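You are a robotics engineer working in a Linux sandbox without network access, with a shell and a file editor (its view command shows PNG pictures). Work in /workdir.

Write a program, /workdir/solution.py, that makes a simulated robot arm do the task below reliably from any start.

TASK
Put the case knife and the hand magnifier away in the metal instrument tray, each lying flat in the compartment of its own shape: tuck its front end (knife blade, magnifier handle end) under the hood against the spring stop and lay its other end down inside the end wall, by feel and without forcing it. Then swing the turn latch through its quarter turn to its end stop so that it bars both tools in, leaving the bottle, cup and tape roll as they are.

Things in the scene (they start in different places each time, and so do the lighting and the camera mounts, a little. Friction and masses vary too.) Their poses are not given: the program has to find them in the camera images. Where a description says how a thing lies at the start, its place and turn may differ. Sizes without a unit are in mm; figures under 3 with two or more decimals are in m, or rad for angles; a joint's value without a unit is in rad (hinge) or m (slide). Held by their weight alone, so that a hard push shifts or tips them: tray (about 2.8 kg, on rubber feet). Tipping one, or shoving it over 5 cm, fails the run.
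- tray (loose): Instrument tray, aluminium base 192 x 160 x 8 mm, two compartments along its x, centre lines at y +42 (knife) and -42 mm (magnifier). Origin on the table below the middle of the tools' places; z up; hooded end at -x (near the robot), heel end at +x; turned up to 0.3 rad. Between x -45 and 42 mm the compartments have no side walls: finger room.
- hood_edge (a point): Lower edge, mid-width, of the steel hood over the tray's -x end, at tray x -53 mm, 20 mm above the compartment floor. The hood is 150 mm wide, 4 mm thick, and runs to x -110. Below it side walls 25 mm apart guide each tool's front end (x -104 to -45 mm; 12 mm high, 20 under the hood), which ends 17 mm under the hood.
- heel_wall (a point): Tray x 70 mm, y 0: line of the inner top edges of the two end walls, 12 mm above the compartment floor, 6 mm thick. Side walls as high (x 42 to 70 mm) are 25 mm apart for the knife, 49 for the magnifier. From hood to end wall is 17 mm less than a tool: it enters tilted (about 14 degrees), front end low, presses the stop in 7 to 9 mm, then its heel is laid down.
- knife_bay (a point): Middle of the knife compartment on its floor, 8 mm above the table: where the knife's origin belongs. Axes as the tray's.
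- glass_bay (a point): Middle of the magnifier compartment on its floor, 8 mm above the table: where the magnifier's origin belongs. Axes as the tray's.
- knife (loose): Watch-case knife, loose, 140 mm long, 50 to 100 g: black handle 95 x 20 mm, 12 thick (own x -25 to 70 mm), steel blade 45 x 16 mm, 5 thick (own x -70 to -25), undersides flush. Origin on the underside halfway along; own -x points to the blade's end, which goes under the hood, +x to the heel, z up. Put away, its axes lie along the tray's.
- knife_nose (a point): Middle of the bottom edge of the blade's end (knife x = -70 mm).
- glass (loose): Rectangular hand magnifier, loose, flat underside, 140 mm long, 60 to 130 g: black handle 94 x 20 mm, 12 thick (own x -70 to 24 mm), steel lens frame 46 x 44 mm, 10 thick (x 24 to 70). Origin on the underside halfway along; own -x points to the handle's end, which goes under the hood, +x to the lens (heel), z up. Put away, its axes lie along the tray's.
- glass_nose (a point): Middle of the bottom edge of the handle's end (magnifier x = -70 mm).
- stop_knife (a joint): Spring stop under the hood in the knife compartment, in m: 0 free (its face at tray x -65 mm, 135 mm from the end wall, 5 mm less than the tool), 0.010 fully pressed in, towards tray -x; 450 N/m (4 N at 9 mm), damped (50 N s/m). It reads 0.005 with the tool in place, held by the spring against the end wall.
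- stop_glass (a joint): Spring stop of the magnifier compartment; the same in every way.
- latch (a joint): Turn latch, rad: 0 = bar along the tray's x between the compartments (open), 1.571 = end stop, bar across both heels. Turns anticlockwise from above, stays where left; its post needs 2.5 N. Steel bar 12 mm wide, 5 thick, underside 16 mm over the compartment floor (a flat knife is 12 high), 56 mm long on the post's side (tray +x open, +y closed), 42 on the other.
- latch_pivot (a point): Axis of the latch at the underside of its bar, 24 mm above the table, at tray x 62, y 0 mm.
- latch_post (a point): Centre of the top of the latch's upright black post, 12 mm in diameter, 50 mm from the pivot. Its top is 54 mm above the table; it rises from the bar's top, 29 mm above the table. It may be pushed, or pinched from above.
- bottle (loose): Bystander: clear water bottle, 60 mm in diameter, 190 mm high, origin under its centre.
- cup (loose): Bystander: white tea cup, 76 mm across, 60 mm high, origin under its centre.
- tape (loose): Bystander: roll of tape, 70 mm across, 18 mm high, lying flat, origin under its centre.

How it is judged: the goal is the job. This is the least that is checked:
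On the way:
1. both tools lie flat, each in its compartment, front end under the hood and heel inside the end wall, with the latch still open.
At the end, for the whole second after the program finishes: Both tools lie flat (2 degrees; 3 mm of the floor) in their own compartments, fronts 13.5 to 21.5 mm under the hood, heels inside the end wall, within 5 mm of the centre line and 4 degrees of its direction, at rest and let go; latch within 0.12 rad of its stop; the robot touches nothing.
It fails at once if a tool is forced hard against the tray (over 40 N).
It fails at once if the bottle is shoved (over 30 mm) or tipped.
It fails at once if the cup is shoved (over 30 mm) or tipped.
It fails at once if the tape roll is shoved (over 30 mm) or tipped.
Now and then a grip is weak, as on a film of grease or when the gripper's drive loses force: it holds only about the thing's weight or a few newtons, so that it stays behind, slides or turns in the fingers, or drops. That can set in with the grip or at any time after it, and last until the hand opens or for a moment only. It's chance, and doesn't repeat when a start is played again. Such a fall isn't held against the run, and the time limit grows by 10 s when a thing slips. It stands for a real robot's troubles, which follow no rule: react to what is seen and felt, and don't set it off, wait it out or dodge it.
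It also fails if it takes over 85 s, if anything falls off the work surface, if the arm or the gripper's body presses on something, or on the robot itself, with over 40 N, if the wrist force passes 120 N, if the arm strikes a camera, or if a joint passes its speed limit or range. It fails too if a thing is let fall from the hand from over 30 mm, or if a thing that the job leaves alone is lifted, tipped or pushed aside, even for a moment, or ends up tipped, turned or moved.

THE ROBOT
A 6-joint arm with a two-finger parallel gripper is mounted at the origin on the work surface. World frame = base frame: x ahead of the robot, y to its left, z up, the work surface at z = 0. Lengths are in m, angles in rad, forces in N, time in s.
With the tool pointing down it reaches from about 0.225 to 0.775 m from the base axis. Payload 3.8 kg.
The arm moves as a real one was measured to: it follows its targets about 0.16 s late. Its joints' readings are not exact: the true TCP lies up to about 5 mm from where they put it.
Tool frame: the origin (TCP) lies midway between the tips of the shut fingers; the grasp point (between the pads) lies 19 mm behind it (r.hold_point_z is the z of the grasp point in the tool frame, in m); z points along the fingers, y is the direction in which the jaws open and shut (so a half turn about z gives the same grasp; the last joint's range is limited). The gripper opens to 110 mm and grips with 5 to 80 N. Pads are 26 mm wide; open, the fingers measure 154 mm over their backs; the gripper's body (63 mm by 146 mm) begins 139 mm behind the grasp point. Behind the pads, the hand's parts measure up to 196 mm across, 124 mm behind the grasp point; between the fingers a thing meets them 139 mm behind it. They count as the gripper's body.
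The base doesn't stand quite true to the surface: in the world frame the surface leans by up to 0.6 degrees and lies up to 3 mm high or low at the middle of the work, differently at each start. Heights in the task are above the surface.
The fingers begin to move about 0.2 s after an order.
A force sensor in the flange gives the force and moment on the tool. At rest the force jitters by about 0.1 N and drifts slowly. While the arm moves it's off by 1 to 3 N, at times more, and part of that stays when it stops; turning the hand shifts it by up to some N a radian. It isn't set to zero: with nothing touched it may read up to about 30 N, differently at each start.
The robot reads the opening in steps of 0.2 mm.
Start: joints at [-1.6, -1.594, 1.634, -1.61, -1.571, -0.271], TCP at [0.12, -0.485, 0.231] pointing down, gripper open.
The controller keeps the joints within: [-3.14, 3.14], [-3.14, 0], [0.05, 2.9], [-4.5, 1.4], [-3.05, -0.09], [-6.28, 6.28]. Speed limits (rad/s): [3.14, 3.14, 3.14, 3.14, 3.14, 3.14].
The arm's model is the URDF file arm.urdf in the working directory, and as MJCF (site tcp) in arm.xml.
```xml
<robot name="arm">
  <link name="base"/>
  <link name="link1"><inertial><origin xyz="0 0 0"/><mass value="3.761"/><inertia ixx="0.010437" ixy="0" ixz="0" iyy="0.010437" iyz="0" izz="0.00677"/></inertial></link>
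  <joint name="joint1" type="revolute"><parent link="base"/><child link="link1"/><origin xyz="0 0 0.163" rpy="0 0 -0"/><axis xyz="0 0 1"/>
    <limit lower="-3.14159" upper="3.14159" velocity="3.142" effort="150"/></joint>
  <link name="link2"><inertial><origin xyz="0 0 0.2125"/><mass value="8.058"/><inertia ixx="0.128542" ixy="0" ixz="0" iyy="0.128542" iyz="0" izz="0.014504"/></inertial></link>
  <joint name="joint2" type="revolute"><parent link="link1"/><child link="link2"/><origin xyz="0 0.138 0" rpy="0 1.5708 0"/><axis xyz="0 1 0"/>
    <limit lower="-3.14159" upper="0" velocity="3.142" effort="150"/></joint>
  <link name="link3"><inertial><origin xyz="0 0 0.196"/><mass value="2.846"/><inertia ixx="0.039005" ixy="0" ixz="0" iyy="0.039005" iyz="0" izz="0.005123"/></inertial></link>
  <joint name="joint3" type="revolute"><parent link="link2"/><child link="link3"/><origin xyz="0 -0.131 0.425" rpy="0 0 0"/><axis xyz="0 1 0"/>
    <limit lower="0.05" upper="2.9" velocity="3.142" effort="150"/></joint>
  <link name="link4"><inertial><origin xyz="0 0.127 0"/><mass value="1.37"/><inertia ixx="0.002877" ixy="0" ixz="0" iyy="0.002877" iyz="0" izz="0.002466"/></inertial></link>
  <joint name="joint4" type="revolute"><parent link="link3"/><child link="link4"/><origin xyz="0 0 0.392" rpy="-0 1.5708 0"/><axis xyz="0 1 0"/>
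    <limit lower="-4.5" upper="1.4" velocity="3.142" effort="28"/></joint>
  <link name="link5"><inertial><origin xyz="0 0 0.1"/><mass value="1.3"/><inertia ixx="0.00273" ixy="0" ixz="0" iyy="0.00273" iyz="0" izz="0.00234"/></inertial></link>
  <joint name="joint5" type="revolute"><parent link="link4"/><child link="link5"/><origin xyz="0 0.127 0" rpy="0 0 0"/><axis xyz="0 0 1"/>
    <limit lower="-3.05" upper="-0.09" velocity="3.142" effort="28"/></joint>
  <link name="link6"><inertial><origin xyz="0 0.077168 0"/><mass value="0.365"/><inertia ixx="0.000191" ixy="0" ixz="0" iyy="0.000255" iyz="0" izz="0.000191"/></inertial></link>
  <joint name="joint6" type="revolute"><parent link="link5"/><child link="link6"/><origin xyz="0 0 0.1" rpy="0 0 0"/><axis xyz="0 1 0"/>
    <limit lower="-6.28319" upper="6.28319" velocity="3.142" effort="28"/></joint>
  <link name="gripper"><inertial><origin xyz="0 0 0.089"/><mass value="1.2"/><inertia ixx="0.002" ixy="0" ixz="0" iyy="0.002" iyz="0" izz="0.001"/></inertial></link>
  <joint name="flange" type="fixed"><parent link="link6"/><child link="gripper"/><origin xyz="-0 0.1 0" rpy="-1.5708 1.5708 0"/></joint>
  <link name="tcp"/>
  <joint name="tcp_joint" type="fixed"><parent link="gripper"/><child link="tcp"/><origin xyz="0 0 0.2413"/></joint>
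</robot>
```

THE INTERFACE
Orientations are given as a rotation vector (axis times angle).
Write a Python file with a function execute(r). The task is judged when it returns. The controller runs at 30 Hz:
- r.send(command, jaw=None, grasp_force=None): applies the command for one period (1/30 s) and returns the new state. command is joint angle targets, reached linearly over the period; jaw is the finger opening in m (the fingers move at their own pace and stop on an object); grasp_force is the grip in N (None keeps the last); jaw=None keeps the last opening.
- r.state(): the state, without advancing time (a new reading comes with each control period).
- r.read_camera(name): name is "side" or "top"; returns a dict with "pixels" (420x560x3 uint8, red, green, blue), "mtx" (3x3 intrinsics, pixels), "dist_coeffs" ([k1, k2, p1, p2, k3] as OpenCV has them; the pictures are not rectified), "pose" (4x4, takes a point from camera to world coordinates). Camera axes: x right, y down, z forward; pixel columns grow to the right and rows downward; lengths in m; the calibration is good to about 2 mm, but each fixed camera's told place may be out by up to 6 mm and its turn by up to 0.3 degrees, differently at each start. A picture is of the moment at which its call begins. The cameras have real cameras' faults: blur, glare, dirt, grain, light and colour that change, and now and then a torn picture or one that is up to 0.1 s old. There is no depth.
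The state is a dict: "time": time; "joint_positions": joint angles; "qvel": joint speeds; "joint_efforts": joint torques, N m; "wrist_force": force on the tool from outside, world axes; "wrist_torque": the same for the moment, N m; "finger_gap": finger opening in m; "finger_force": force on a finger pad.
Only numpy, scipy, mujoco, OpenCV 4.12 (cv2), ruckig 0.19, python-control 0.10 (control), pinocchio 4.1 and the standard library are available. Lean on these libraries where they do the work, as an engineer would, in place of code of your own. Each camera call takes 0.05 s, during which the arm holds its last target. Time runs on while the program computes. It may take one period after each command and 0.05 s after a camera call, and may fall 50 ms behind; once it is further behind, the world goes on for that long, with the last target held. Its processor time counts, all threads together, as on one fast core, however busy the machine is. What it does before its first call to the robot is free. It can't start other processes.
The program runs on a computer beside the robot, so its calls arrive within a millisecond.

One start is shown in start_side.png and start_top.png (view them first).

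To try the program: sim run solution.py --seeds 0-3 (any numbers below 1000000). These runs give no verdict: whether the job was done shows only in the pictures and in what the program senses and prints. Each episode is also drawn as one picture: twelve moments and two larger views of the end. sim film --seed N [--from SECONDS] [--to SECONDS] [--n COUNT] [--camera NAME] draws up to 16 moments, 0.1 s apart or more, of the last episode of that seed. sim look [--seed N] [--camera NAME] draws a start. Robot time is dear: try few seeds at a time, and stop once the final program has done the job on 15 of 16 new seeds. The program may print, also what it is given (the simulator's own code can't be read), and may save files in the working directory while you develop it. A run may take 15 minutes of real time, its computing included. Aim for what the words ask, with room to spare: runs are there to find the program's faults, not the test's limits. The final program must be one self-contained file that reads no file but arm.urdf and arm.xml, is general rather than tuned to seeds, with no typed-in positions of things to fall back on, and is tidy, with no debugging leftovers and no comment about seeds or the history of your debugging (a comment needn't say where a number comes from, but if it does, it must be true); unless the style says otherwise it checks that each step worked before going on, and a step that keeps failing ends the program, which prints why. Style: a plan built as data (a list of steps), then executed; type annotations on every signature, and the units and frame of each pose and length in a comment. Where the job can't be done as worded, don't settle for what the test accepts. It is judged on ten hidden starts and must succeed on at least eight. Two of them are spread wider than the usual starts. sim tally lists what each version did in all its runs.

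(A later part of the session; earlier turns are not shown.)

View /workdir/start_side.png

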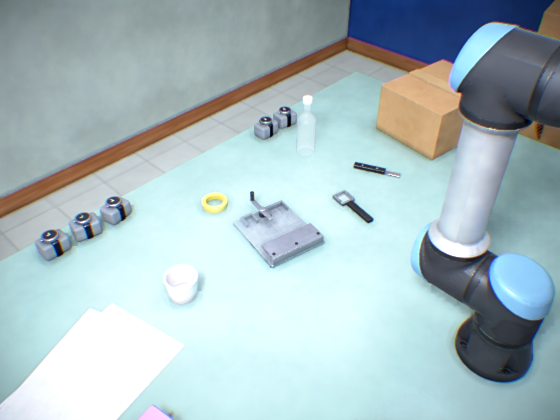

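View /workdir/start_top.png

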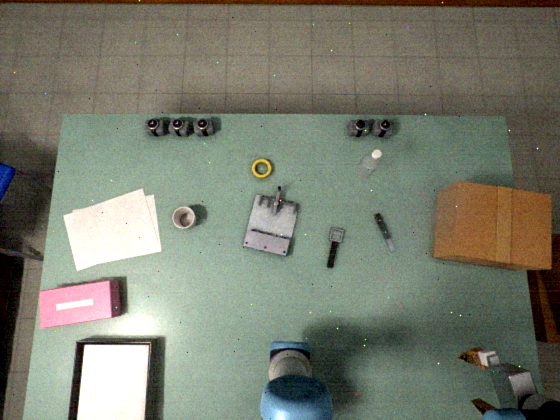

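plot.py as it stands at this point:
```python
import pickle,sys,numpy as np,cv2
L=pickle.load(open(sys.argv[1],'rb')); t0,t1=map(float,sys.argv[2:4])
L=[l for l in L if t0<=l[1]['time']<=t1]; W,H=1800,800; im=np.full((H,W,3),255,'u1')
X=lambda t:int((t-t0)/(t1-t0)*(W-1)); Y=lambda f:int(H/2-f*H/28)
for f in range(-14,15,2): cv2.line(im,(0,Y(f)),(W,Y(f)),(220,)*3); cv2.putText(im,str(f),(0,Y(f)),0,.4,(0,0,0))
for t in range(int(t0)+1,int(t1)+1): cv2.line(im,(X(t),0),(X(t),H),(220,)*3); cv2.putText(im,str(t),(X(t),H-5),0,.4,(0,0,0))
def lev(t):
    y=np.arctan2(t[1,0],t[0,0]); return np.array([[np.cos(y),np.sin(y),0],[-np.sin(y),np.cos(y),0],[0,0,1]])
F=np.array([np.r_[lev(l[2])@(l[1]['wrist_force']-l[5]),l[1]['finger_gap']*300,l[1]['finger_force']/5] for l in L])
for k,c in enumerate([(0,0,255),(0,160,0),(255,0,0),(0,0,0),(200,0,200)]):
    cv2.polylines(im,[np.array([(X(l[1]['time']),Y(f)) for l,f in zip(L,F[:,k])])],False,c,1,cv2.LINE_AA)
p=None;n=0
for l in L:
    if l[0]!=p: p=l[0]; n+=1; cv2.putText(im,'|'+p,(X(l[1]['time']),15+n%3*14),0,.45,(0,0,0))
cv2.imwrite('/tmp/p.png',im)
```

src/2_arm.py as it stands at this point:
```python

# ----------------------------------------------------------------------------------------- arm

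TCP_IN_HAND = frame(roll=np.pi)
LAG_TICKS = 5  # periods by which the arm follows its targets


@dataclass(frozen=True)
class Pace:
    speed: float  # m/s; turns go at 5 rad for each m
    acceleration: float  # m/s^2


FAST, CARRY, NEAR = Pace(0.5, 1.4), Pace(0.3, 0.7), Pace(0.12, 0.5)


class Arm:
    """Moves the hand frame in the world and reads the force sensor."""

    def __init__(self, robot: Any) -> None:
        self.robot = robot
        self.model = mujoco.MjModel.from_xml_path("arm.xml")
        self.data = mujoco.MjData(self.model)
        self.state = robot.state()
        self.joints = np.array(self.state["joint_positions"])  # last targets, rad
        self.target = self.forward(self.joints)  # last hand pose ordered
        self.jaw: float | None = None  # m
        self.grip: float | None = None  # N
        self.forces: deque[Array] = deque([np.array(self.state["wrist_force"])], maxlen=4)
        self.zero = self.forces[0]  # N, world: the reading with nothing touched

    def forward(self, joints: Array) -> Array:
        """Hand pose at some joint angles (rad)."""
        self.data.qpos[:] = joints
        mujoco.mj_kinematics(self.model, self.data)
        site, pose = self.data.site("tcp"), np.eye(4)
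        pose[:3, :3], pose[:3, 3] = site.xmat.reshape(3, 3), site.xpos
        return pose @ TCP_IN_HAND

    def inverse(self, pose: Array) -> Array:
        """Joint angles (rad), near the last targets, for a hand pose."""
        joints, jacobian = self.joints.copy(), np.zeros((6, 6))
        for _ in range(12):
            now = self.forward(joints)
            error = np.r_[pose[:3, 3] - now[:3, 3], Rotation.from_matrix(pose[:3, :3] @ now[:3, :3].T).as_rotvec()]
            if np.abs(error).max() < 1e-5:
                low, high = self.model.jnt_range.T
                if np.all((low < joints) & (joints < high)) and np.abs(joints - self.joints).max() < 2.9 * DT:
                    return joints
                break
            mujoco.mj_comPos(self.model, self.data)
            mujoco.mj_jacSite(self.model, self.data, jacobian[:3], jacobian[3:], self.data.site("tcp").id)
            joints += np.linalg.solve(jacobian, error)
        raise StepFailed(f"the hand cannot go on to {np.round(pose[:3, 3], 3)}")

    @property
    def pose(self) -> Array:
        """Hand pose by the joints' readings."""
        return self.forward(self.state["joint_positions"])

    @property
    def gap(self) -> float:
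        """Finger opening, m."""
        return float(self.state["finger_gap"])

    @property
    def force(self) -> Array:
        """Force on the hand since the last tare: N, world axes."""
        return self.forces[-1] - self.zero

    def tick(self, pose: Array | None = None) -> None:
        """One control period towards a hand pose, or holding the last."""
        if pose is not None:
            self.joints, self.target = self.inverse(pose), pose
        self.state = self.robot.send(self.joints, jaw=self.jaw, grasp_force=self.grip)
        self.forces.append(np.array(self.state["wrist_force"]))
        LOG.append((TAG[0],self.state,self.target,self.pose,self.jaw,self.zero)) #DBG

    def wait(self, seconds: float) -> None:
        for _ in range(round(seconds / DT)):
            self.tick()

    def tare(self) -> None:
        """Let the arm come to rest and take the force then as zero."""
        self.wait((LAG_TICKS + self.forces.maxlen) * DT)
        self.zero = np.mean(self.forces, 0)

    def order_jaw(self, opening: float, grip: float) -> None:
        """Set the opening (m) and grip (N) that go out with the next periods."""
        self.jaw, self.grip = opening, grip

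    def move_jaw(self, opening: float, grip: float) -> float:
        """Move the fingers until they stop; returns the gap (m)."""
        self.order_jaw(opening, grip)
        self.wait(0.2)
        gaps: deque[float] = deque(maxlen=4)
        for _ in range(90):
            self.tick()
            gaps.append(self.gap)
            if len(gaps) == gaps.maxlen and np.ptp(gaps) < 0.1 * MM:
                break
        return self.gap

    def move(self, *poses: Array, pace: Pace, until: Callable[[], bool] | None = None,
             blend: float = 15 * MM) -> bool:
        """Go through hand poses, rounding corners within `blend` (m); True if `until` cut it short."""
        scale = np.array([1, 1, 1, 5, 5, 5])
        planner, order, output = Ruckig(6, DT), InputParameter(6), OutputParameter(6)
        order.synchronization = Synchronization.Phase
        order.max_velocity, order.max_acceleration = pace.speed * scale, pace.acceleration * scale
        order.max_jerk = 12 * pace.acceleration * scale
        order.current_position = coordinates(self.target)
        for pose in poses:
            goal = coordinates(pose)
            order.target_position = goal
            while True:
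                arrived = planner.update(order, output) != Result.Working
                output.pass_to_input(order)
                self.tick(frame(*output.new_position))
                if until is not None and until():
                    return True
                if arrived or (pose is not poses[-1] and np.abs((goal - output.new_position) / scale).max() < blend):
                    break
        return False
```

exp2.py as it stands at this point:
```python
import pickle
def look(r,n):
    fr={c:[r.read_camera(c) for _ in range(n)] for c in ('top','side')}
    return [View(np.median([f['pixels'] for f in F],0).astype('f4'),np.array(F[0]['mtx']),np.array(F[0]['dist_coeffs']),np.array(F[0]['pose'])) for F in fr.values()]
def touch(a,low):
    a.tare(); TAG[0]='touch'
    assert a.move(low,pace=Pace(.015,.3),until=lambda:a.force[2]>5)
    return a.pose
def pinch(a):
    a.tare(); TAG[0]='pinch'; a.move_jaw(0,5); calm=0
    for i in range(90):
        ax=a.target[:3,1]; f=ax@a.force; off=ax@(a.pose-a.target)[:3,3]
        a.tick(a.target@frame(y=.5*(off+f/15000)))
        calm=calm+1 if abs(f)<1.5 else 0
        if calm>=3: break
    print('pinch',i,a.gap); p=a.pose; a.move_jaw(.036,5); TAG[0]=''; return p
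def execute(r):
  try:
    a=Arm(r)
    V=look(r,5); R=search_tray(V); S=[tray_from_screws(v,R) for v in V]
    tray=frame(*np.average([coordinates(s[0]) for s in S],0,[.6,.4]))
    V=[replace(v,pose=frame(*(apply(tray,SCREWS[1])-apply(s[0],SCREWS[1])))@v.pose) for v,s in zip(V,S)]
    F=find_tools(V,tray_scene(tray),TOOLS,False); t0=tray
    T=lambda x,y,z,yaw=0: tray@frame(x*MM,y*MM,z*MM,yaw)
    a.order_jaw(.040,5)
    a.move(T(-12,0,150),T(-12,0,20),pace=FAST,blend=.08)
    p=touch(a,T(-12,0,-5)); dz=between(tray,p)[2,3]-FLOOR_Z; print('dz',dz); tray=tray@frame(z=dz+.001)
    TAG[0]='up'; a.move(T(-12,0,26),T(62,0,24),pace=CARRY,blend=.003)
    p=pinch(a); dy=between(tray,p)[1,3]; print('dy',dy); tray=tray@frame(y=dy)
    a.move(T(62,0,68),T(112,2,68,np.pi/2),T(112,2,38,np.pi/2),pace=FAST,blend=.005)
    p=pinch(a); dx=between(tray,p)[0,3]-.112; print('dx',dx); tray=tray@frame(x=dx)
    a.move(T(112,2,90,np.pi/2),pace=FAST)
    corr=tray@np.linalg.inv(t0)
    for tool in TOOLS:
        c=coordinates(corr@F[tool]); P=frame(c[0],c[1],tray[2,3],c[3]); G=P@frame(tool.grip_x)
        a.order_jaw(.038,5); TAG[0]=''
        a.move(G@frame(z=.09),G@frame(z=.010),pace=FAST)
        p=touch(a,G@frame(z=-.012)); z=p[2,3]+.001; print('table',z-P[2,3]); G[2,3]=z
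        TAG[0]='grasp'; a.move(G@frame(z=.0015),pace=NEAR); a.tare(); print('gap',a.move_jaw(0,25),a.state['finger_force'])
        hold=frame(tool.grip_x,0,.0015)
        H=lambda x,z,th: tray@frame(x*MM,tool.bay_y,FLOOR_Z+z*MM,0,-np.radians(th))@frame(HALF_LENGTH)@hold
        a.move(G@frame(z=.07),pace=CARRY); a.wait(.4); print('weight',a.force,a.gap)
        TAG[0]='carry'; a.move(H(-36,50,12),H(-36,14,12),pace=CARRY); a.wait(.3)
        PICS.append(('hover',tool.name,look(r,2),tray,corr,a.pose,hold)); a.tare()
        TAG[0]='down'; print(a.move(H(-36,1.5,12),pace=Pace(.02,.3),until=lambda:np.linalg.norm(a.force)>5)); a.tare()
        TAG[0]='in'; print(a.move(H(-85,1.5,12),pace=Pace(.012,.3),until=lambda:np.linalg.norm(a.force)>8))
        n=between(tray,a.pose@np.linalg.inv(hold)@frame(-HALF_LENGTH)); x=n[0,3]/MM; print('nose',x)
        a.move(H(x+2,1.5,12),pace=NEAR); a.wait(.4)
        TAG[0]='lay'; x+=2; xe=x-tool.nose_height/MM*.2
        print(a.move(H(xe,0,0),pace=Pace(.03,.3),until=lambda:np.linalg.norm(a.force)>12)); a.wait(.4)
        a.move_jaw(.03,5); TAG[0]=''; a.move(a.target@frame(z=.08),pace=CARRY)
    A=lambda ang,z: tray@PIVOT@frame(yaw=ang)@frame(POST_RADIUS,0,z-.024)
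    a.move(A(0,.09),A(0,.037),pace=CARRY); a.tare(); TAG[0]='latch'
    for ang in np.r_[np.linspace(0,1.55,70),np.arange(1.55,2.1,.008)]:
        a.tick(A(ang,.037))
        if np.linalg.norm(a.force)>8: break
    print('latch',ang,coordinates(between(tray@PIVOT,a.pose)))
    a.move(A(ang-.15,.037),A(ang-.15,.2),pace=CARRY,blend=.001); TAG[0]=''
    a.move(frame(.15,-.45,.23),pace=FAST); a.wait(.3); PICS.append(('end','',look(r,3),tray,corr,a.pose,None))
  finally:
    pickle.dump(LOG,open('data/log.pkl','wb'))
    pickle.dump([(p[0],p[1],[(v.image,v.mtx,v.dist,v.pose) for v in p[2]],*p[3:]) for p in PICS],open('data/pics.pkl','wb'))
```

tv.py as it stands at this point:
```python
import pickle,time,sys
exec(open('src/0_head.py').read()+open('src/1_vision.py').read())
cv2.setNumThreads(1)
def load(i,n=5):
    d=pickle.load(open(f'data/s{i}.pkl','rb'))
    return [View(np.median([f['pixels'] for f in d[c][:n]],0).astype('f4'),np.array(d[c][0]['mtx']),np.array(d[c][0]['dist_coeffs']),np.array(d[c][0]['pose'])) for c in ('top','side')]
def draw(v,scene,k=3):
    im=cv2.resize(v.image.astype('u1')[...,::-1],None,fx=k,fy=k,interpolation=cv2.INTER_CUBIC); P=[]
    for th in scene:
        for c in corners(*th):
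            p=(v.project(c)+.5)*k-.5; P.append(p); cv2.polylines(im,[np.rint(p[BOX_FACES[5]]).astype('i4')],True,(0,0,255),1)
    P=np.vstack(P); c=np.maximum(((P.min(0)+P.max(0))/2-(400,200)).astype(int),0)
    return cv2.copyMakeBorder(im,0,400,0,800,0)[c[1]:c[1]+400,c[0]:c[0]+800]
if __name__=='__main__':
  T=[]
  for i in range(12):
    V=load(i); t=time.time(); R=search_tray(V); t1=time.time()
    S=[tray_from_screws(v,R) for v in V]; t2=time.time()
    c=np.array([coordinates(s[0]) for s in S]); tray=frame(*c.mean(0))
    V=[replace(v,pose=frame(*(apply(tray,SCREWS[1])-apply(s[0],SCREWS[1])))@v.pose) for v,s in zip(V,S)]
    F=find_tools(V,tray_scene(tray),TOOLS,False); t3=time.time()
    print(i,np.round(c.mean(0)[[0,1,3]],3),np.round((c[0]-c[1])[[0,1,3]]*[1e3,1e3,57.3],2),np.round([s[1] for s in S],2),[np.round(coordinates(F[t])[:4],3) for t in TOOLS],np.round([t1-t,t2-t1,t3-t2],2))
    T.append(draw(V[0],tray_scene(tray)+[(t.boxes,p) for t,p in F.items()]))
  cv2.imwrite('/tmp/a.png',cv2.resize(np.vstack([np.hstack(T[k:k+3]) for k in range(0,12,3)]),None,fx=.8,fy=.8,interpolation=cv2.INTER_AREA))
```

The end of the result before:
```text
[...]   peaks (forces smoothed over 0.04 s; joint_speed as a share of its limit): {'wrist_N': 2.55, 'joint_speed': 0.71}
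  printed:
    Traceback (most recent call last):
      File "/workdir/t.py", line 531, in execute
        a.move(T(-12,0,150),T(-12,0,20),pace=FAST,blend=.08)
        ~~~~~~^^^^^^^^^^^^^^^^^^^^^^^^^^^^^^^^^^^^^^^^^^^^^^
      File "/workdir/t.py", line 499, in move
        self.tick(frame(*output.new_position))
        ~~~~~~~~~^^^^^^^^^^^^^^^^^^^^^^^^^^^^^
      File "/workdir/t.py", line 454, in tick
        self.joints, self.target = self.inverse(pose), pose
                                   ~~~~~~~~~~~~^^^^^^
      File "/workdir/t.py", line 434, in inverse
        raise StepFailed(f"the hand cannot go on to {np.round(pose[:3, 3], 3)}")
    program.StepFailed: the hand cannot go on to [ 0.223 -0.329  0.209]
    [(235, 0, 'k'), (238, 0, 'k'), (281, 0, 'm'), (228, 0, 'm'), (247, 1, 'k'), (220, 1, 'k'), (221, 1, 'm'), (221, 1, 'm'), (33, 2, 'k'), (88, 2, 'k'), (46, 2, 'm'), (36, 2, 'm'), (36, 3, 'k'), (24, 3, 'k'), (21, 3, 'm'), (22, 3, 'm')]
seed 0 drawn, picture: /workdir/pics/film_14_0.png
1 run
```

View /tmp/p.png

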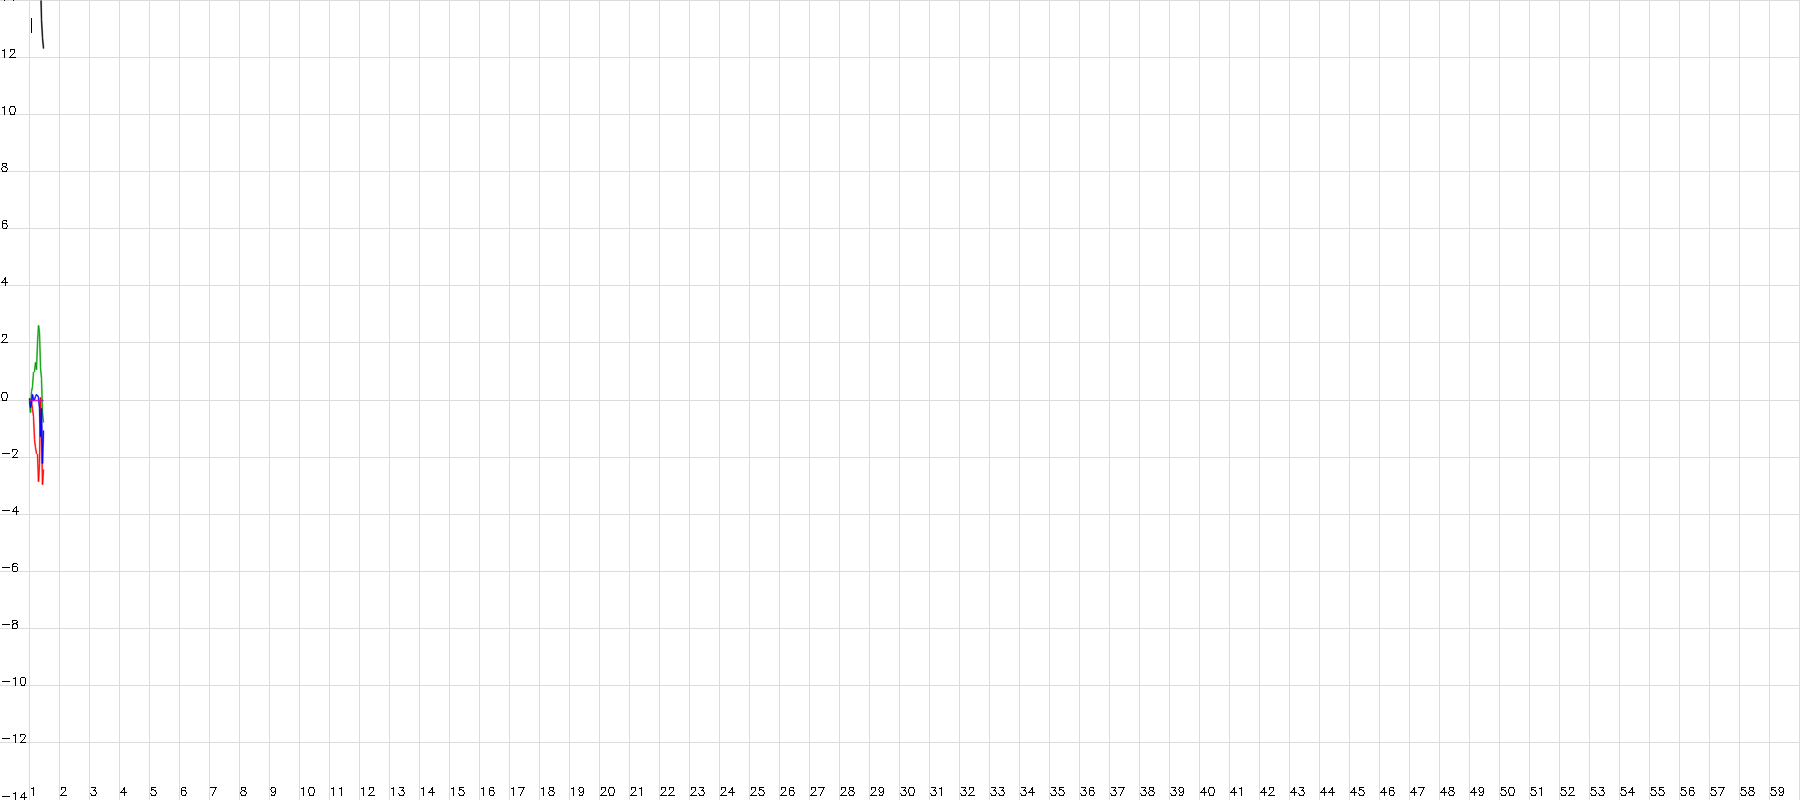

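```bash
cd /workdir; python3 - <<'E'
s=open('src/2_arm.py').read()
s=s.replace("""    speed: float  # m/s; turns go at 5 rad for each m
    acceleration: float  # m/s^2
""","""    speed: float  # m/s
    acceleration: float  # m/s^2
    turn: float = 1.2  # rad/s
""")
s=s.replace("order.max_velocity, order.max_acceleration = pace.speed * scale, pace.acceleration * scale",
"order.max_velocity = [pace.speed] * 3 + [pace.turn] * 3\n        order.max_acceleration = pace.acceleration * scale")
s=s.replace("scale = np.array([1, 1, 1, 5, 5, 5])","scale = np.array([1, 1, 1, 5, 5, 5])  # 5 rad count as 1 m")
s=s.replace(" and np.abs(joints - self.joints).max() < 2.9 * DT","")
s=s.replace("""        if pose is not None:
            self.joints, self.target = self.inverse(pose), pose
        self.state = self.robot.send(self.joints, jaw=self.jaw, grasp_force=self.grip)
""","""        start = self.joints
        if pose is not None:
            self.joints, self.target = self.inverse(pose), pose
        periods = 1 + int(np.abs(self.joints - start).max() / (JOINT_SPEED * DT))
        for joints in np.linspace(start, self.joints, periods + 1)[1:]:
            self.state = self.robot.send(joints, jaw=self.jaw, grasp_force=self.grip)
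""").replace('"""One control period towards a hand pose, or holding the last."""','"""One period (more if a joint would be too fast) towards a hand pose, or holding the last."""')
s=s.replace("LAG_TICKS =","JOINT_SPEED = 2.8  # rad/s, never exceeded\nLAG_TICKS =")
open('src/2_arm.py','w').write(s)
E
cat src/0_head.py dbg_head.py src/1_vision.py src/2_arm.py exp2.py > t.py; sim run t.py --seeds 0;python3 plot.py data/log.pkl 0 52
```

View /tmp/p.png

```text
seed 0: ran (52.89 s, 0.49 s of it while the program computed)
  peaks (forces smoothed over 0.04 s; joint_speed as a share of its limit): {'wrist_N': 19.8, 'joint_speed': 0.74}
  printed:
    [(235, 0, 'k'), (238, 0, 'k'), (281, 0, 'm'), (228, 0, 'm'), (247, 1, 'k'), (220, 1, 'k'), (221, 1, 'm'), (221, 1, 'm'), (33, 2, 'k'), (88, 2, 'k'), (46, 2, 'm'), (36, 2, 'm'), (36, 3, 'k'), (24, 3, 'k'), (21, 3, 'm'), (22, 3, 'm')]
    dz 0.005296870297249019
    pinch 8 0.015399
    dy 0.0007946823730235197
    pinch 12 0.009734999999999999
    dx 0.002103239237780871
    table -0.0020226009666293523
    gap 0.0177 24.994779378175735
    weight [ 0.06422337  0.21199617 -1.48501124] 0.016815
    False
    True
    nose -79.1971050519033
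    False
    table -0.001620268244608765
    gap 0.016815 24.997896552085876
    weight [-0.10539253 -0.14310001 -1.25984932] 0.016815
    False
    True
    nose -75.90711067290795
    False
    latch 1.8300000000000003 [-1.06255854e-02  4.86644630e-02  1.32046415e-02  1.79358891e+00
      2.68796260e-04 -1.01353991e-03]
seed 0 drawn, picture: /workdir/pics/film_15_0.png
1 run
```

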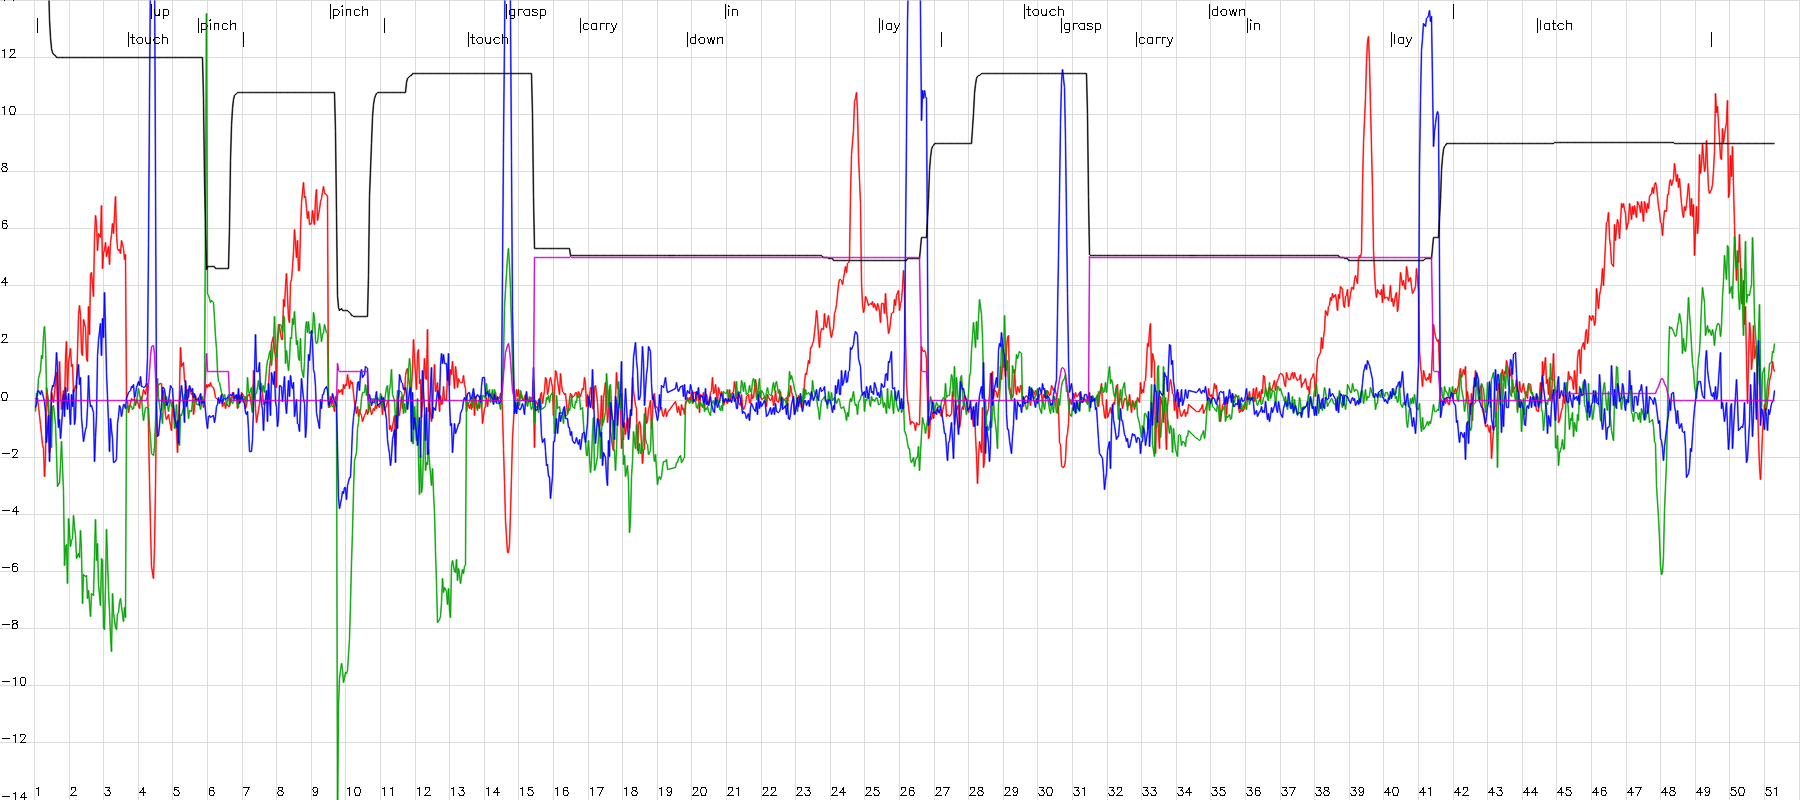

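```bash
cd /workdir; python3 - <<'E'
import pickle,numpy as np,cv2
exec(open('src/0_head.py').read())
L=pickle.load(open('data/log.pkl','rb')); P=pickle.load(open('data/pics.pkl','rb')); np.set_printoptions(suppress=True,linewidth=200,precision=2,floatmode='fixed')
tray=P[0][3]
for k,(tag,s,t,p,j,z) in enumerate(L):
    tm=s['time']
    if 4.2<tm<4.6 or 14.45<tm<14.8 or (23.1<tm<26.6 or 37.9<tm<41.4) and (k%2==0 or tag=='lay' and k%1==0 and tm%15>10.9):
        hold=P[0][6] if tm<30 else P[1][6]
        n=coordinates(between(tray,p@np.linalg.inv(hold)@frame(-.07))); 
        print(tag,'%.2f'%tm,'tz %.2f pz %.2f'%(t[2,3]*1e3,p[2,3]*1e3),'nose',n[:3]*1e3,'%.1f'%np.degrees(n[4]),tray[:3,:3].T@(s['wrist_force']-z))
T=[]
for p in P:
    for v in p[2][::-1][:2 if p[0]=='end' else 1]:
        c=cv2.projectPoints(between(v[3],tray)[None,:3,3],np.zeros(3),np.zeros(3),v[1],v[2])[0].ravel().astype(int)
        T.append(cv2.resize(v[0][c[1]-75:c[1]+45,c[0]-70:c[0]+70,::-1].astype('u1'),None,fx=5,fy=5,interpolation=cv2.INTER_CUBIC))
cv2.imwrite('/tmp/a.png',np.vstack([np.hstack(T[:2]),np.hstack(T[2:])]))
E
```

View /tmp/a.png

```text
touch 4.22 tz 11.97 pz 14.23 nose [-84.10  -0.79   6.43] -0.0 [ 0.44 -0.25  0.61]
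touch 4.26 tz 11.47 pz 13.74 nose [-84.09  -0.79   5.94] -0.0 [ 0.58 -0.27  1.50]
touch 4.29 tz 10.97 pz 13.30 nose [-84.03  -0.77   5.49] -0.0 [-1.01 -0.28  5.45]
up 4.33 tz 11.02 pz 12.96 nose [-83.92  -0.74   5.13] -0.0 [-2.81 -0.92 10.46]
up 4.36 tz 11.38 pz 12.68 nose [-83.82  -0.72   4.83] -0.1 [-4.46 -1.31 15.26]
up 4.39 tz 12.36 pz 12.52 nose [-83.75  -0.70   4.64] -0.1 [-5.83 -1.87 18.65]
up 4.42 tz 14.11 pz 12.49 nose [-83.72  -0.70   4.60] -0.1 [-6.25 -1.93 19.13]
up 4.46 tz 16.61 pz 12.65 nose [-83.79  -0.71   4.78] -0.1 [-5.18 -1.62 15.56]
up 4.49 tz 19.61 pz 13.11 nose [-83.87  -0.72   5.24] -0.1 [-3.04 -0.76  7.76]
up 4.53 tz 22.81 pz 13.90 nose [-84.04  -0.77   6.08] -0.0 [-0.07  0.37 -0.18]
up 4.56 tz 25.89 pz 15.21 nose [-84.19  -0.81   7.42] 0.0 [ 0.32  0.75 -1.27]
up 4.59 tz 28.55 pz 17.10 nose [-84.24  -0.83   9.33] 0.0 [ 0.53  0.07 -1.24]
touch 14.46 tz 2.27 pz 4.53 nose [ 108.75 -401.43   -3.26] -0.0 [ 0.34 -0.21 -0.04]
touch 14.49 tz 1.77 pz 4.03 nose [ 108.74 -401.43   -3.77] 0.0 [0.22 0.16 0.22]
touch 14.53 tz 1.27 pz 3.57 nose [ 108.78 -401.44   -4.23] -0.0 [-0.62  0.28  4.58]
touch 14.56 tz 0.77 pz 3.27 nose [ 108.88 -401.49   -4.54] -0.0 [-2.19  0.68  8.97]
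grasp 14.59 tz 0.80 pz 3.03 nose [ 108.97 -401.52   -4.80] -0.0 [-3.98  1.72 12.65]
grasp 14.62 tz 1.06 pz 2.83 nose [ 109.05 -401.55   -5.02] -0.0 [-5.45  1.74 16.46]
grasp 14.66 tz 1.73 pz 2.70 nose [ 109.10 -401.57   -5.16] -0.0 [-6.92  2.30 18.98]
grasp 14.69 tz 2.73 pz 2.68 nose [ 109.12 -401.58   -5.18] -0.1 [-7.08  2.57 19.51]
grasp 14.72 tz 3.84 pz 2.79 nose [ 109.12 -401.58   -5.08] -0.1 [-6.55  2.17 17.60]
grasp 14.76 tz 4.83 pz 2.99 nose [ 109.05 -401.54   -4.87] -0.0 [-5.20  1.86 13.45]
grasp 14.79 tz 5.49 pz 3.30 nose [ 108.98 -401.51   -4.54] -0.0 [-3.47  1.16  8.36]
in 23.16 tz 31.82 pz 31.71 nose [-61.93  41.97   9.41] -12.0 [-0.25  0.13 -0.18]
in 23.23 tz 31.82 pz 31.72 nose [-62.75  41.97   9.42] -12.0 [-0.06  0.41 -0.19]
in 23.29 tz 31.82 pz 31.79 nose [-63.49  41.98   9.47] -12.0 [ 0.91  0.37 -0.01]
in 23.36 tz 31.82 pz 31.83 nose [-64.26  41.97   9.50] -12.0 [ 1.39  0.26 -0.02]
in 23.43 tz 31.82 pz 31.87 nose [-65.04  41.97   9.53] -12.0 [1.82 0.20 0.12]
in 23.49 tz 31.82 pz 31.91 nose [-65.83  41.96   9.56] -12.0 [1.99 0.69 0.13]
in 23.56 tz 31.82 pz 31.95 nose [-66.60  41.96   9.59] -12.0 [2.69 0.15 0.20]
in 23.62 tz 31.82 pz 31.98 nose [-67.39  41.96   9.61] -12.0 [ 2.87 -0.18  0.08]
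in 23.69 tz 31.82 pz 31.99 nose [-68.22  41.96   9.62] -12.0 [ 1.83 -0.70  0.35]
in 23.76 tz 31.82 pz 31.99 nose [-69.05  41.96   9.62] -12.0 [ 2.49 -0.03  0.29]
in 23.82 tz 31.82 pz 31.99 nose [-69.89  41.96   9.62] -12.0 [3.02 0.13 0.46]
in 23.89 tz 31.82 pz 31.99 nose [-70.73  41.96   9.62] -12.0 [ 2.55 -0.09 -0.06]
in 23.96 tz 31.82 pz 31.99 nose [-71.56  41.96   9.62] -12.0 [2.97 0.31 0.03]
in 24.02 tz 31.82 pz 31.99 nose [-72.40  41.96   9.62] -12.0 [ 2.20  0.25 -0.22]
in 24.09 tz 31.82 pz 31.99 nose [-73.24  41.96   9.62] -12.0 [ 2.49  0.03 -0.20]
in 24.16 tz 31.82 pz 32.01 nose [-74.03  41.96   9.64] -12.0 [3.13 0.01 0.51]
in 24.23 tz 31.82 pz 32.07 nose [-74.79  41.96   9.68] -12.1 [4.03 0.04 0.72]
in 24.29 tz 31.82 pz 32.11 nose [-75.56  41.96   9.71] -12.1 [ 4.22 -0.24  0.20]
in 24.36 tz 31.82 pz 32.15 nose [-76.34  41.96   9.74] -12.1 [ 4.03 -0.26  0.49]
in 24.43 tz 31.82 pz 32.19 nose [-77.12  41.95   9.77] -12.1 [ 4.69 -0.48  1.02]
in 24.49 tz 31.82 pz 32.22 nose [-77.90  41.95   9.80] -12.1 [ 4.79 -0.44  0.66]
in 24.56 tz 31.82 pz 32.26 nose [-78.68  41.95   9.83] -12.1 [ 4.89 -0.11  1.03]
in 24.62 tz 31.82 pz 32.47 nose [-79.20  41.95   9.98] -12.1 [ 8.60 -0.05  1.76]
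in 24.69 tz 31.82 pz 32.80 nose [-79.54  41.98  10.23] -12.2 [10.44 -0.06  2.25]
in 24.76 tz 31.82 pz 33.04 nose [-79.67  41.99  10.41] -12.3 [10.75 -0.15  2.36]
in 24.82 tz 31.82 pz 32.98 nose [-79.40  41.95  10.37] -12.2 [ 8.57 -0.09  1.44]
in 24.89 tz 31.82 pz 32.58 nose [-78.84  41.98  10.08] -12.2 [4.11 0.18 0.36]
in 24.96 tz 31.82 pz 32.23 nose [-78.04  41.96   9.81] -12.1 [3.06 0.25 0.21]
in 25.02 tz 31.82 pz 32.14 nose [-77.36  41.97   9.74] -12.1 [3.64 0.02 0.09]
in 25.09 tz 31.82 pz 32.12 nose [-76.99  41.97   9.72] -12.1 [3.30 0.22 0.05]
in 25.16 tz 31.82 pz 32.13 nose [-76.81  41.97   9.73] -12.1 [ 3.36 -0.23  0.52]
in 25.23 tz 31.82 pz 32.12 nose [-76.74  41.97   9.72] -12.1 [ 3.45 -0.00  0.28]
in 25.29 tz 31.82 pz 32.13 nose [-76.71  41.96   9.73] -12.1 [ 3.39 -0.04  0.61]
lay 25.36 tz 31.80 pz 32.13 nose [-76.69  41.96   9.73] -12.1 [3.39 0.00 0.15]
lay 25.43 tz 31.23 pz 32.12 nose [-76.69  41.96   9.72] -12.1 [ 3.09 -0.14  0.07]
lay 25.49 tz 29.79 pz 31.92 nose [-76.70  41.97   9.59] -12.0 [3.37 0.32 0.56]
lay 25.56 tz 28.20 pz 31.26 nose [-76.72  41.97   9.22] -11.8 [ 3.02 -0.08  0.47]
lay 25.62 tz 26.61 pz 30.09 nose [-76.83  41.99   8.67] -11.3 [ 3.14 -0.48  0.94]
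lay 25.69 tz 25.02 pz 28.70 nose [-76.99  42.00   8.28] -10.4 [ 2.34 -0.26  1.36]
lay 25.76 tz 23.43 pz 27.18 nose [-77.17  42.00   8.20] -9.2 [3.04 0.33 1.69]
lay 25.82 tz 21.85 pz 25.60 nose [-77.34  42.00   8.44] -7.7 [ 3.05 -0.46  0.40]
lay 25.89 tz 20.26 pz 24.00 nose [-77.46  41.99   8.87] -6.0 [3.32 0.29 0.05]
lay 25.93 tz 19.46 pz 23.19 nose [-77.50  41.99   9.09] -5.2 [ 3.67 -0.15 -0.01]
lay 25.96 tz 18.67 pz 22.41 nose [-77.51  41.99   9.28] -4.4 [ 3.82 -0.41  0.32]
lay 25.99 tz 17.88 pz 21.62 nose [-77.53  41.98   9.41] -3.6 [ 3.15 -0.27  0.02]
lay 26.02 tz 17.09 pz 20.83 nose [-77.53  41.98   9.46] -2.9 [ 3.38 -0.10 -0.31]
lay 26.06 tz 16.42 pz 20.05 nose [-77.54  41.97   9.42] -2.3 [ 3.47 -0.43  0.06]
lay 26.09 tz 15.99 pz 19.28 nose [-77.54  41.97   9.30] -1.8 [ 3.95 -0.37 -0.30]
lay 26.12 tz 15.82 pz 18.53 nose [-77.54  41.96   9.09] -1.3 [ 4.52 -0.06 -0.30]
lay 26.16 tz 15.80 pz 17.87 nose [-77.52  41.96   8.87] -1.0 [ 3.79 -1.08  1.77]
lay 26.19 tz 15.80 pz 17.54 nose [-77.39  41.97   8.84] -0.7 [ 0.61 -1.29  9.23]
lay 26.23 tz 15.80 pz 17.38 nose [-77.22  42.02   8.89] -0.6 [ 0.07 -1.54 13.22]
lay 26.26 tz 15.80 pz 17.30 nose [-77.09  42.07   8.94] -0.5 [-0.23 -1.71 14.88]
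lay 26.29 tz 15.80 pz 17.25 nose [-77.00  42.10   8.99] -0.4 [-0.56 -1.69 15.48]
lay 26.32 tz 15.80 pz 17.22 nose [-76.96  42.11   9.03] -0.3 [-0.87 -2.09 16.38]
lay 26.36 tz 15.80 pz 17.20 nose [-76.93  42.12   9.05] -0.3 [-0.75 -2.20 16.77]
lay 26.39 tz 15.80 pz 17.19 nose [-76.92  42.13   9.07] -0.3 [-0.79 -2.01 17.20]
lay 26.43 tz 15.80 pz 17.19 nose [-76.91  42.13   9.09] -0.2 [-0.86 -2.34 16.79]
lay 26.46 tz 15.80 pz 17.18 nose [-76.90  42.14   9.09] -0.2 [-1.06 -2.12 17.27]
lay 26.49 tz 15.80 pz 17.19 nose [-76.88  42.15   9.11] -0.2 [-0.77 -2.02 17.24]
lay 26.52 tz 15.80 pz 17.20 nose [-76.87  42.15   9.12] -0.2 [-0.85 -2.00 17.24]
lay 26.56 tz 15.80 pz 17.19 nose [-76.87  42.15   9.12] -0.2 [-0.87 -1.64 16.99]
lay 26.59 tz 15.80 pz 17.20 nose [-76.87  42.15   9.12] -0.2 [-0.86 -2.46 17.21]
in 37.96 tz 32.23 pz 32.11 nose [-58.61 -42.01   9.40] -12.0 [ 0.92  0.07 -0.22]
in 38.02 tz 32.23 pz 32.11 nose [-59.45 -42.01   9.40] -12.0 [ 0.11  0.27 -0.24]
in 38.09 tz 32.23 pz 32.17 nose [-60.19 -42.01   9.44] -12.0 [1.42 0.13 0.01]
in 38.16 tz 32.23 pz 32.21 nose [-60.96 -42.02   9.48] -12.0 [ 1.66 -0.14 -0.31]
in 38.23 tz 32.23 pz 32.25 nose [-61.74 -42.03   9.51] -12.0 [ 1.80 -0.35  0.04]
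in 38.29 tz 32.23 pz 32.29 nose [-62.53 -42.03   9.53] -12.0 [ 2.45  0.42 -0.31]
in 38.36 tz 32.23 pz 32.33 nose [-63.31 -42.03   9.56] -12.0 [ 2.94 -0.21  0.02]
in 38.42 tz 32.23 pz 32.37 nose [-64.09 -42.03   9.59] -12.0 [ 3.32 -0.07  0.39]
in 38.49 tz 32.23 pz 32.39 nose [-64.88 -42.04   9.61] -12.0 [3.49 0.07 0.19]
in 38.56 tz 32.23 pz 32.42 nose [-65.68 -42.04   9.63] -12.0 [ 3.58 -0.11  0.14]
in 38.62 tz 32.23 pz 32.43 nose [-66.51 -42.04   9.64] -12.0 [ 3.44 -0.38 -0.36]
in 38.69 tz 32.23 pz 32.43 nose [-67.35 -42.05   9.64] -12.0 [ 3.68  0.07 -0.43]
in 38.76 tz 32.23 pz 32.43 nose [-68.18 -42.05   9.64] -12.0 [ 3.96 -0.02  0.23]
in 38.83 tz 32.23 pz 32.43 nose [-69.02 -42.05   9.64] -12.0 [ 3.35  0.19 -0.18]
in 38.89 tz 32.23 pz 32.43 nose [-69.86 -42.04   9.64] -12.0 [ 3.62 -0.34  0.14]
in 38.96 tz 32.23 pz 32.43 nose [-70.70 -42.04   9.64] -12.0 [3.87 0.56 0.14]
in 39.02 tz 32.23 pz 32.43 nose [-71.54 -42.04   9.64] -12.0 [ 3.68  0.27 -0.13]
in 39.09 tz 32.23 pz 32.48 nose [-72.30 -42.04   9.67] -12.1 [3.94 0.58 0.10]
in 39.16 tz 32.23 pz 32.52 nose [-73.07 -42.05   9.70] -12.1 [4.23 0.29 0.04]
in 39.23 tz 32.23 pz 32.56 nose [-73.85 -42.05   9.73] -12.1 [ 4.07  0.33 -0.02]
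in 39.29 tz 32.23 pz 32.60 nose [-74.63 -42.05   9.76] -12.1 [ 5.07 -0.13  0.06]
in 39.36 tz 32.23 pz 32.63 nose [-75.41 -42.05   9.79] -12.1 [5.18 0.34 0.31]
in 39.42 tz 32.23 pz 32.86 nose [-75.91 -42.05   9.95] -12.1 [ 9.02 -0.12  0.95]
in 39.49 tz 32.23 pz 33.20 nose [-76.23 -42.05  10.20] -12.2 [11.83 -0.02  1.08]
in 39.56 tz 32.23 pz 33.44 nose [-76.35 -42.05  10.38] -12.3 [12.71  0.10  1.28]
in 39.62 tz 32.23 pz 33.38 nose [-76.08 -42.10  10.35] -12.2 [10.27  0.45  1.02]
in 39.69 tz 32.23 pz 32.96 nose [-75.55 -42.07  10.05] -12.2 [5.23 0.07 0.17]
in 39.76 tz 32.23 pz 32.60 nose [-74.80 -42.06   9.77] -12.1 [ 3.87 -0.33  0.22]
in 39.83 tz 32.23 pz 32.51 nose [-74.12 -42.06   9.70] -12.1 [ 3.87 -0.12  0.08]
in 39.89 tz 32.23 pz 32.50 nose [-73.76 -42.05   9.69] -12.1 [3.69 0.09 0.35]
in 39.96 tz 32.23 pz 32.50 nose [-73.59 -42.05   9.69] -12.1 [3.42 0.37 0.09]
in 40.02 tz 32.23 pz 32.50 nose [-73.51 -42.05   9.69] -12.1 [ 3.55  0.13 -0.06]
in 40.09 tz 32.23 pz 32.51 nose [-73.47 -42.05   9.70] -12.1 [ 3.60  0.27 -0.13]
lay 40.16 tz 32.21 pz 32.50 nose [-73.47 -42.05   9.69] -12.1 [3.65 0.13 0.03]
lay 40.23 tz 31.64 pz 32.49 nose [-73.47 -42.05   9.68] -12.1 [3.45 0.17 0.06]
lay 40.29 tz 30.17 pz 32.29 nose [-73.53 -42.05   9.56] -12.0 [3.26 0.39 0.19]
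lay 40.36 tz 28.54 pz 31.62 nose [-73.62 -42.05   9.18] -11.8 [3.78 0.12 0.48]
lay 40.42 tz 26.90 pz 30.43 nose [-73.84 -42.05   8.62] -11.2 [3.36 0.02 0.61]
lay 40.49 tz 25.27 pz 29.03 nose [-74.09 -42.04   8.25] -10.4 [ 4.47 -0.13  0.44]
lay 40.56 tz 23.63 pz 27.46 nose [-74.39 -42.04   8.17] -9.2 [ 4.19 -0.09  0.48]
lay 40.62 tz 22.00 pz 25.82 nose [-74.69 -42.04   8.41] -7.7 [ 3.86 -0.06 -0.21]
lay 40.69 tz 20.36 pz 24.18 nose [-74.93 -42.04   8.86] -6.0 [ 4.47 -0.95  0.23]
lay 40.76 tz 18.73 pz 22.55 nose [-75.10 -42.05   9.28] -4.4 [ 4.28  0.07 -0.28]
lay 40.83 tz 17.11 pz 20.93 nose [-75.25 -42.06   9.47] -2.9 [ 3.74  0.09 -0.93]
lay 40.89 tz 15.99 pz 19.32 nose [-75.38 -42.07   9.29] -1.8 [ 3.88  0.19 -0.83]
lay 40.92 tz 15.82 pz 18.56 nose [-75.43 -42.07   9.09] -1.3 [ 3.97 -0.05 -1.18]
lay 40.96 tz 15.80 pz 17.88 nose [-75.48 -42.06   8.85] -1.0 [ 4.60 -0.29 -0.62]
lay 40.99 tz 15.80 pz 17.35 nose [-75.50 -42.06   8.66] -0.7 [ 3.85 -0.32  1.25]
lay 41.02 tz 15.80 pz 17.12 nose [-75.43 -42.04   8.65] -0.5 [ 1.74 -0.12  8.06]
lay 41.06 tz 15.80 pz 16.99 nose [-75.33 -42.03   8.66] -0.4 [ 1.20 -0.78 10.51]
lay 41.09 tz 15.80 pz 16.93 nose [-75.26 -42.02   8.70] -0.3 [ 0.90 -1.11 12.25]
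lay 41.12 tz 15.80 pz 16.89 nose [-75.21 -42.01   8.73] -0.3 [ 0.48 -0.60 12.67]
lay 41.16 tz 15.80 pz 16.88 nose [-75.19 -42.01   8.76] -0.3 [ 1.04 -1.04 13.19]
lay 41.19 tz 15.80 pz 16.86 nose [-75.18 -42.00   8.77] -0.2 [ 0.72 -0.91 13.06]
lay 41.23 tz 15.80 pz 16.86 nose [-75.17 -42.00   8.79] -0.2 [ 0.67 -0.81 13.34]
lay 41.26 tz 15.80 pz 16.85 nose [-75.17 -42.00   8.79] -0.2 [ 0.78 -0.77 13.39]
lay 41.29 tz 15.80 pz 16.86 nose [-75.14 -41.99   8.80] -0.2 [ 0.71 -0.90 13.46]
lay 41.33 tz 15.80 pz 16.86 nose [-75.14 -41.99   8.81] -0.2 [ 0.93 -0.75 13.63]
lay 41.36 tz 15.80 pz 16.87 nose [-75.13 -41.99   8.82] -0.2 [ 0.62 -0.84 13.24]
lay 41.39 tz 15.80 pz 16.87 nose [-75.13 -41.99   8.82] -0.2 [ 0.96 -0.66 13.42]
```

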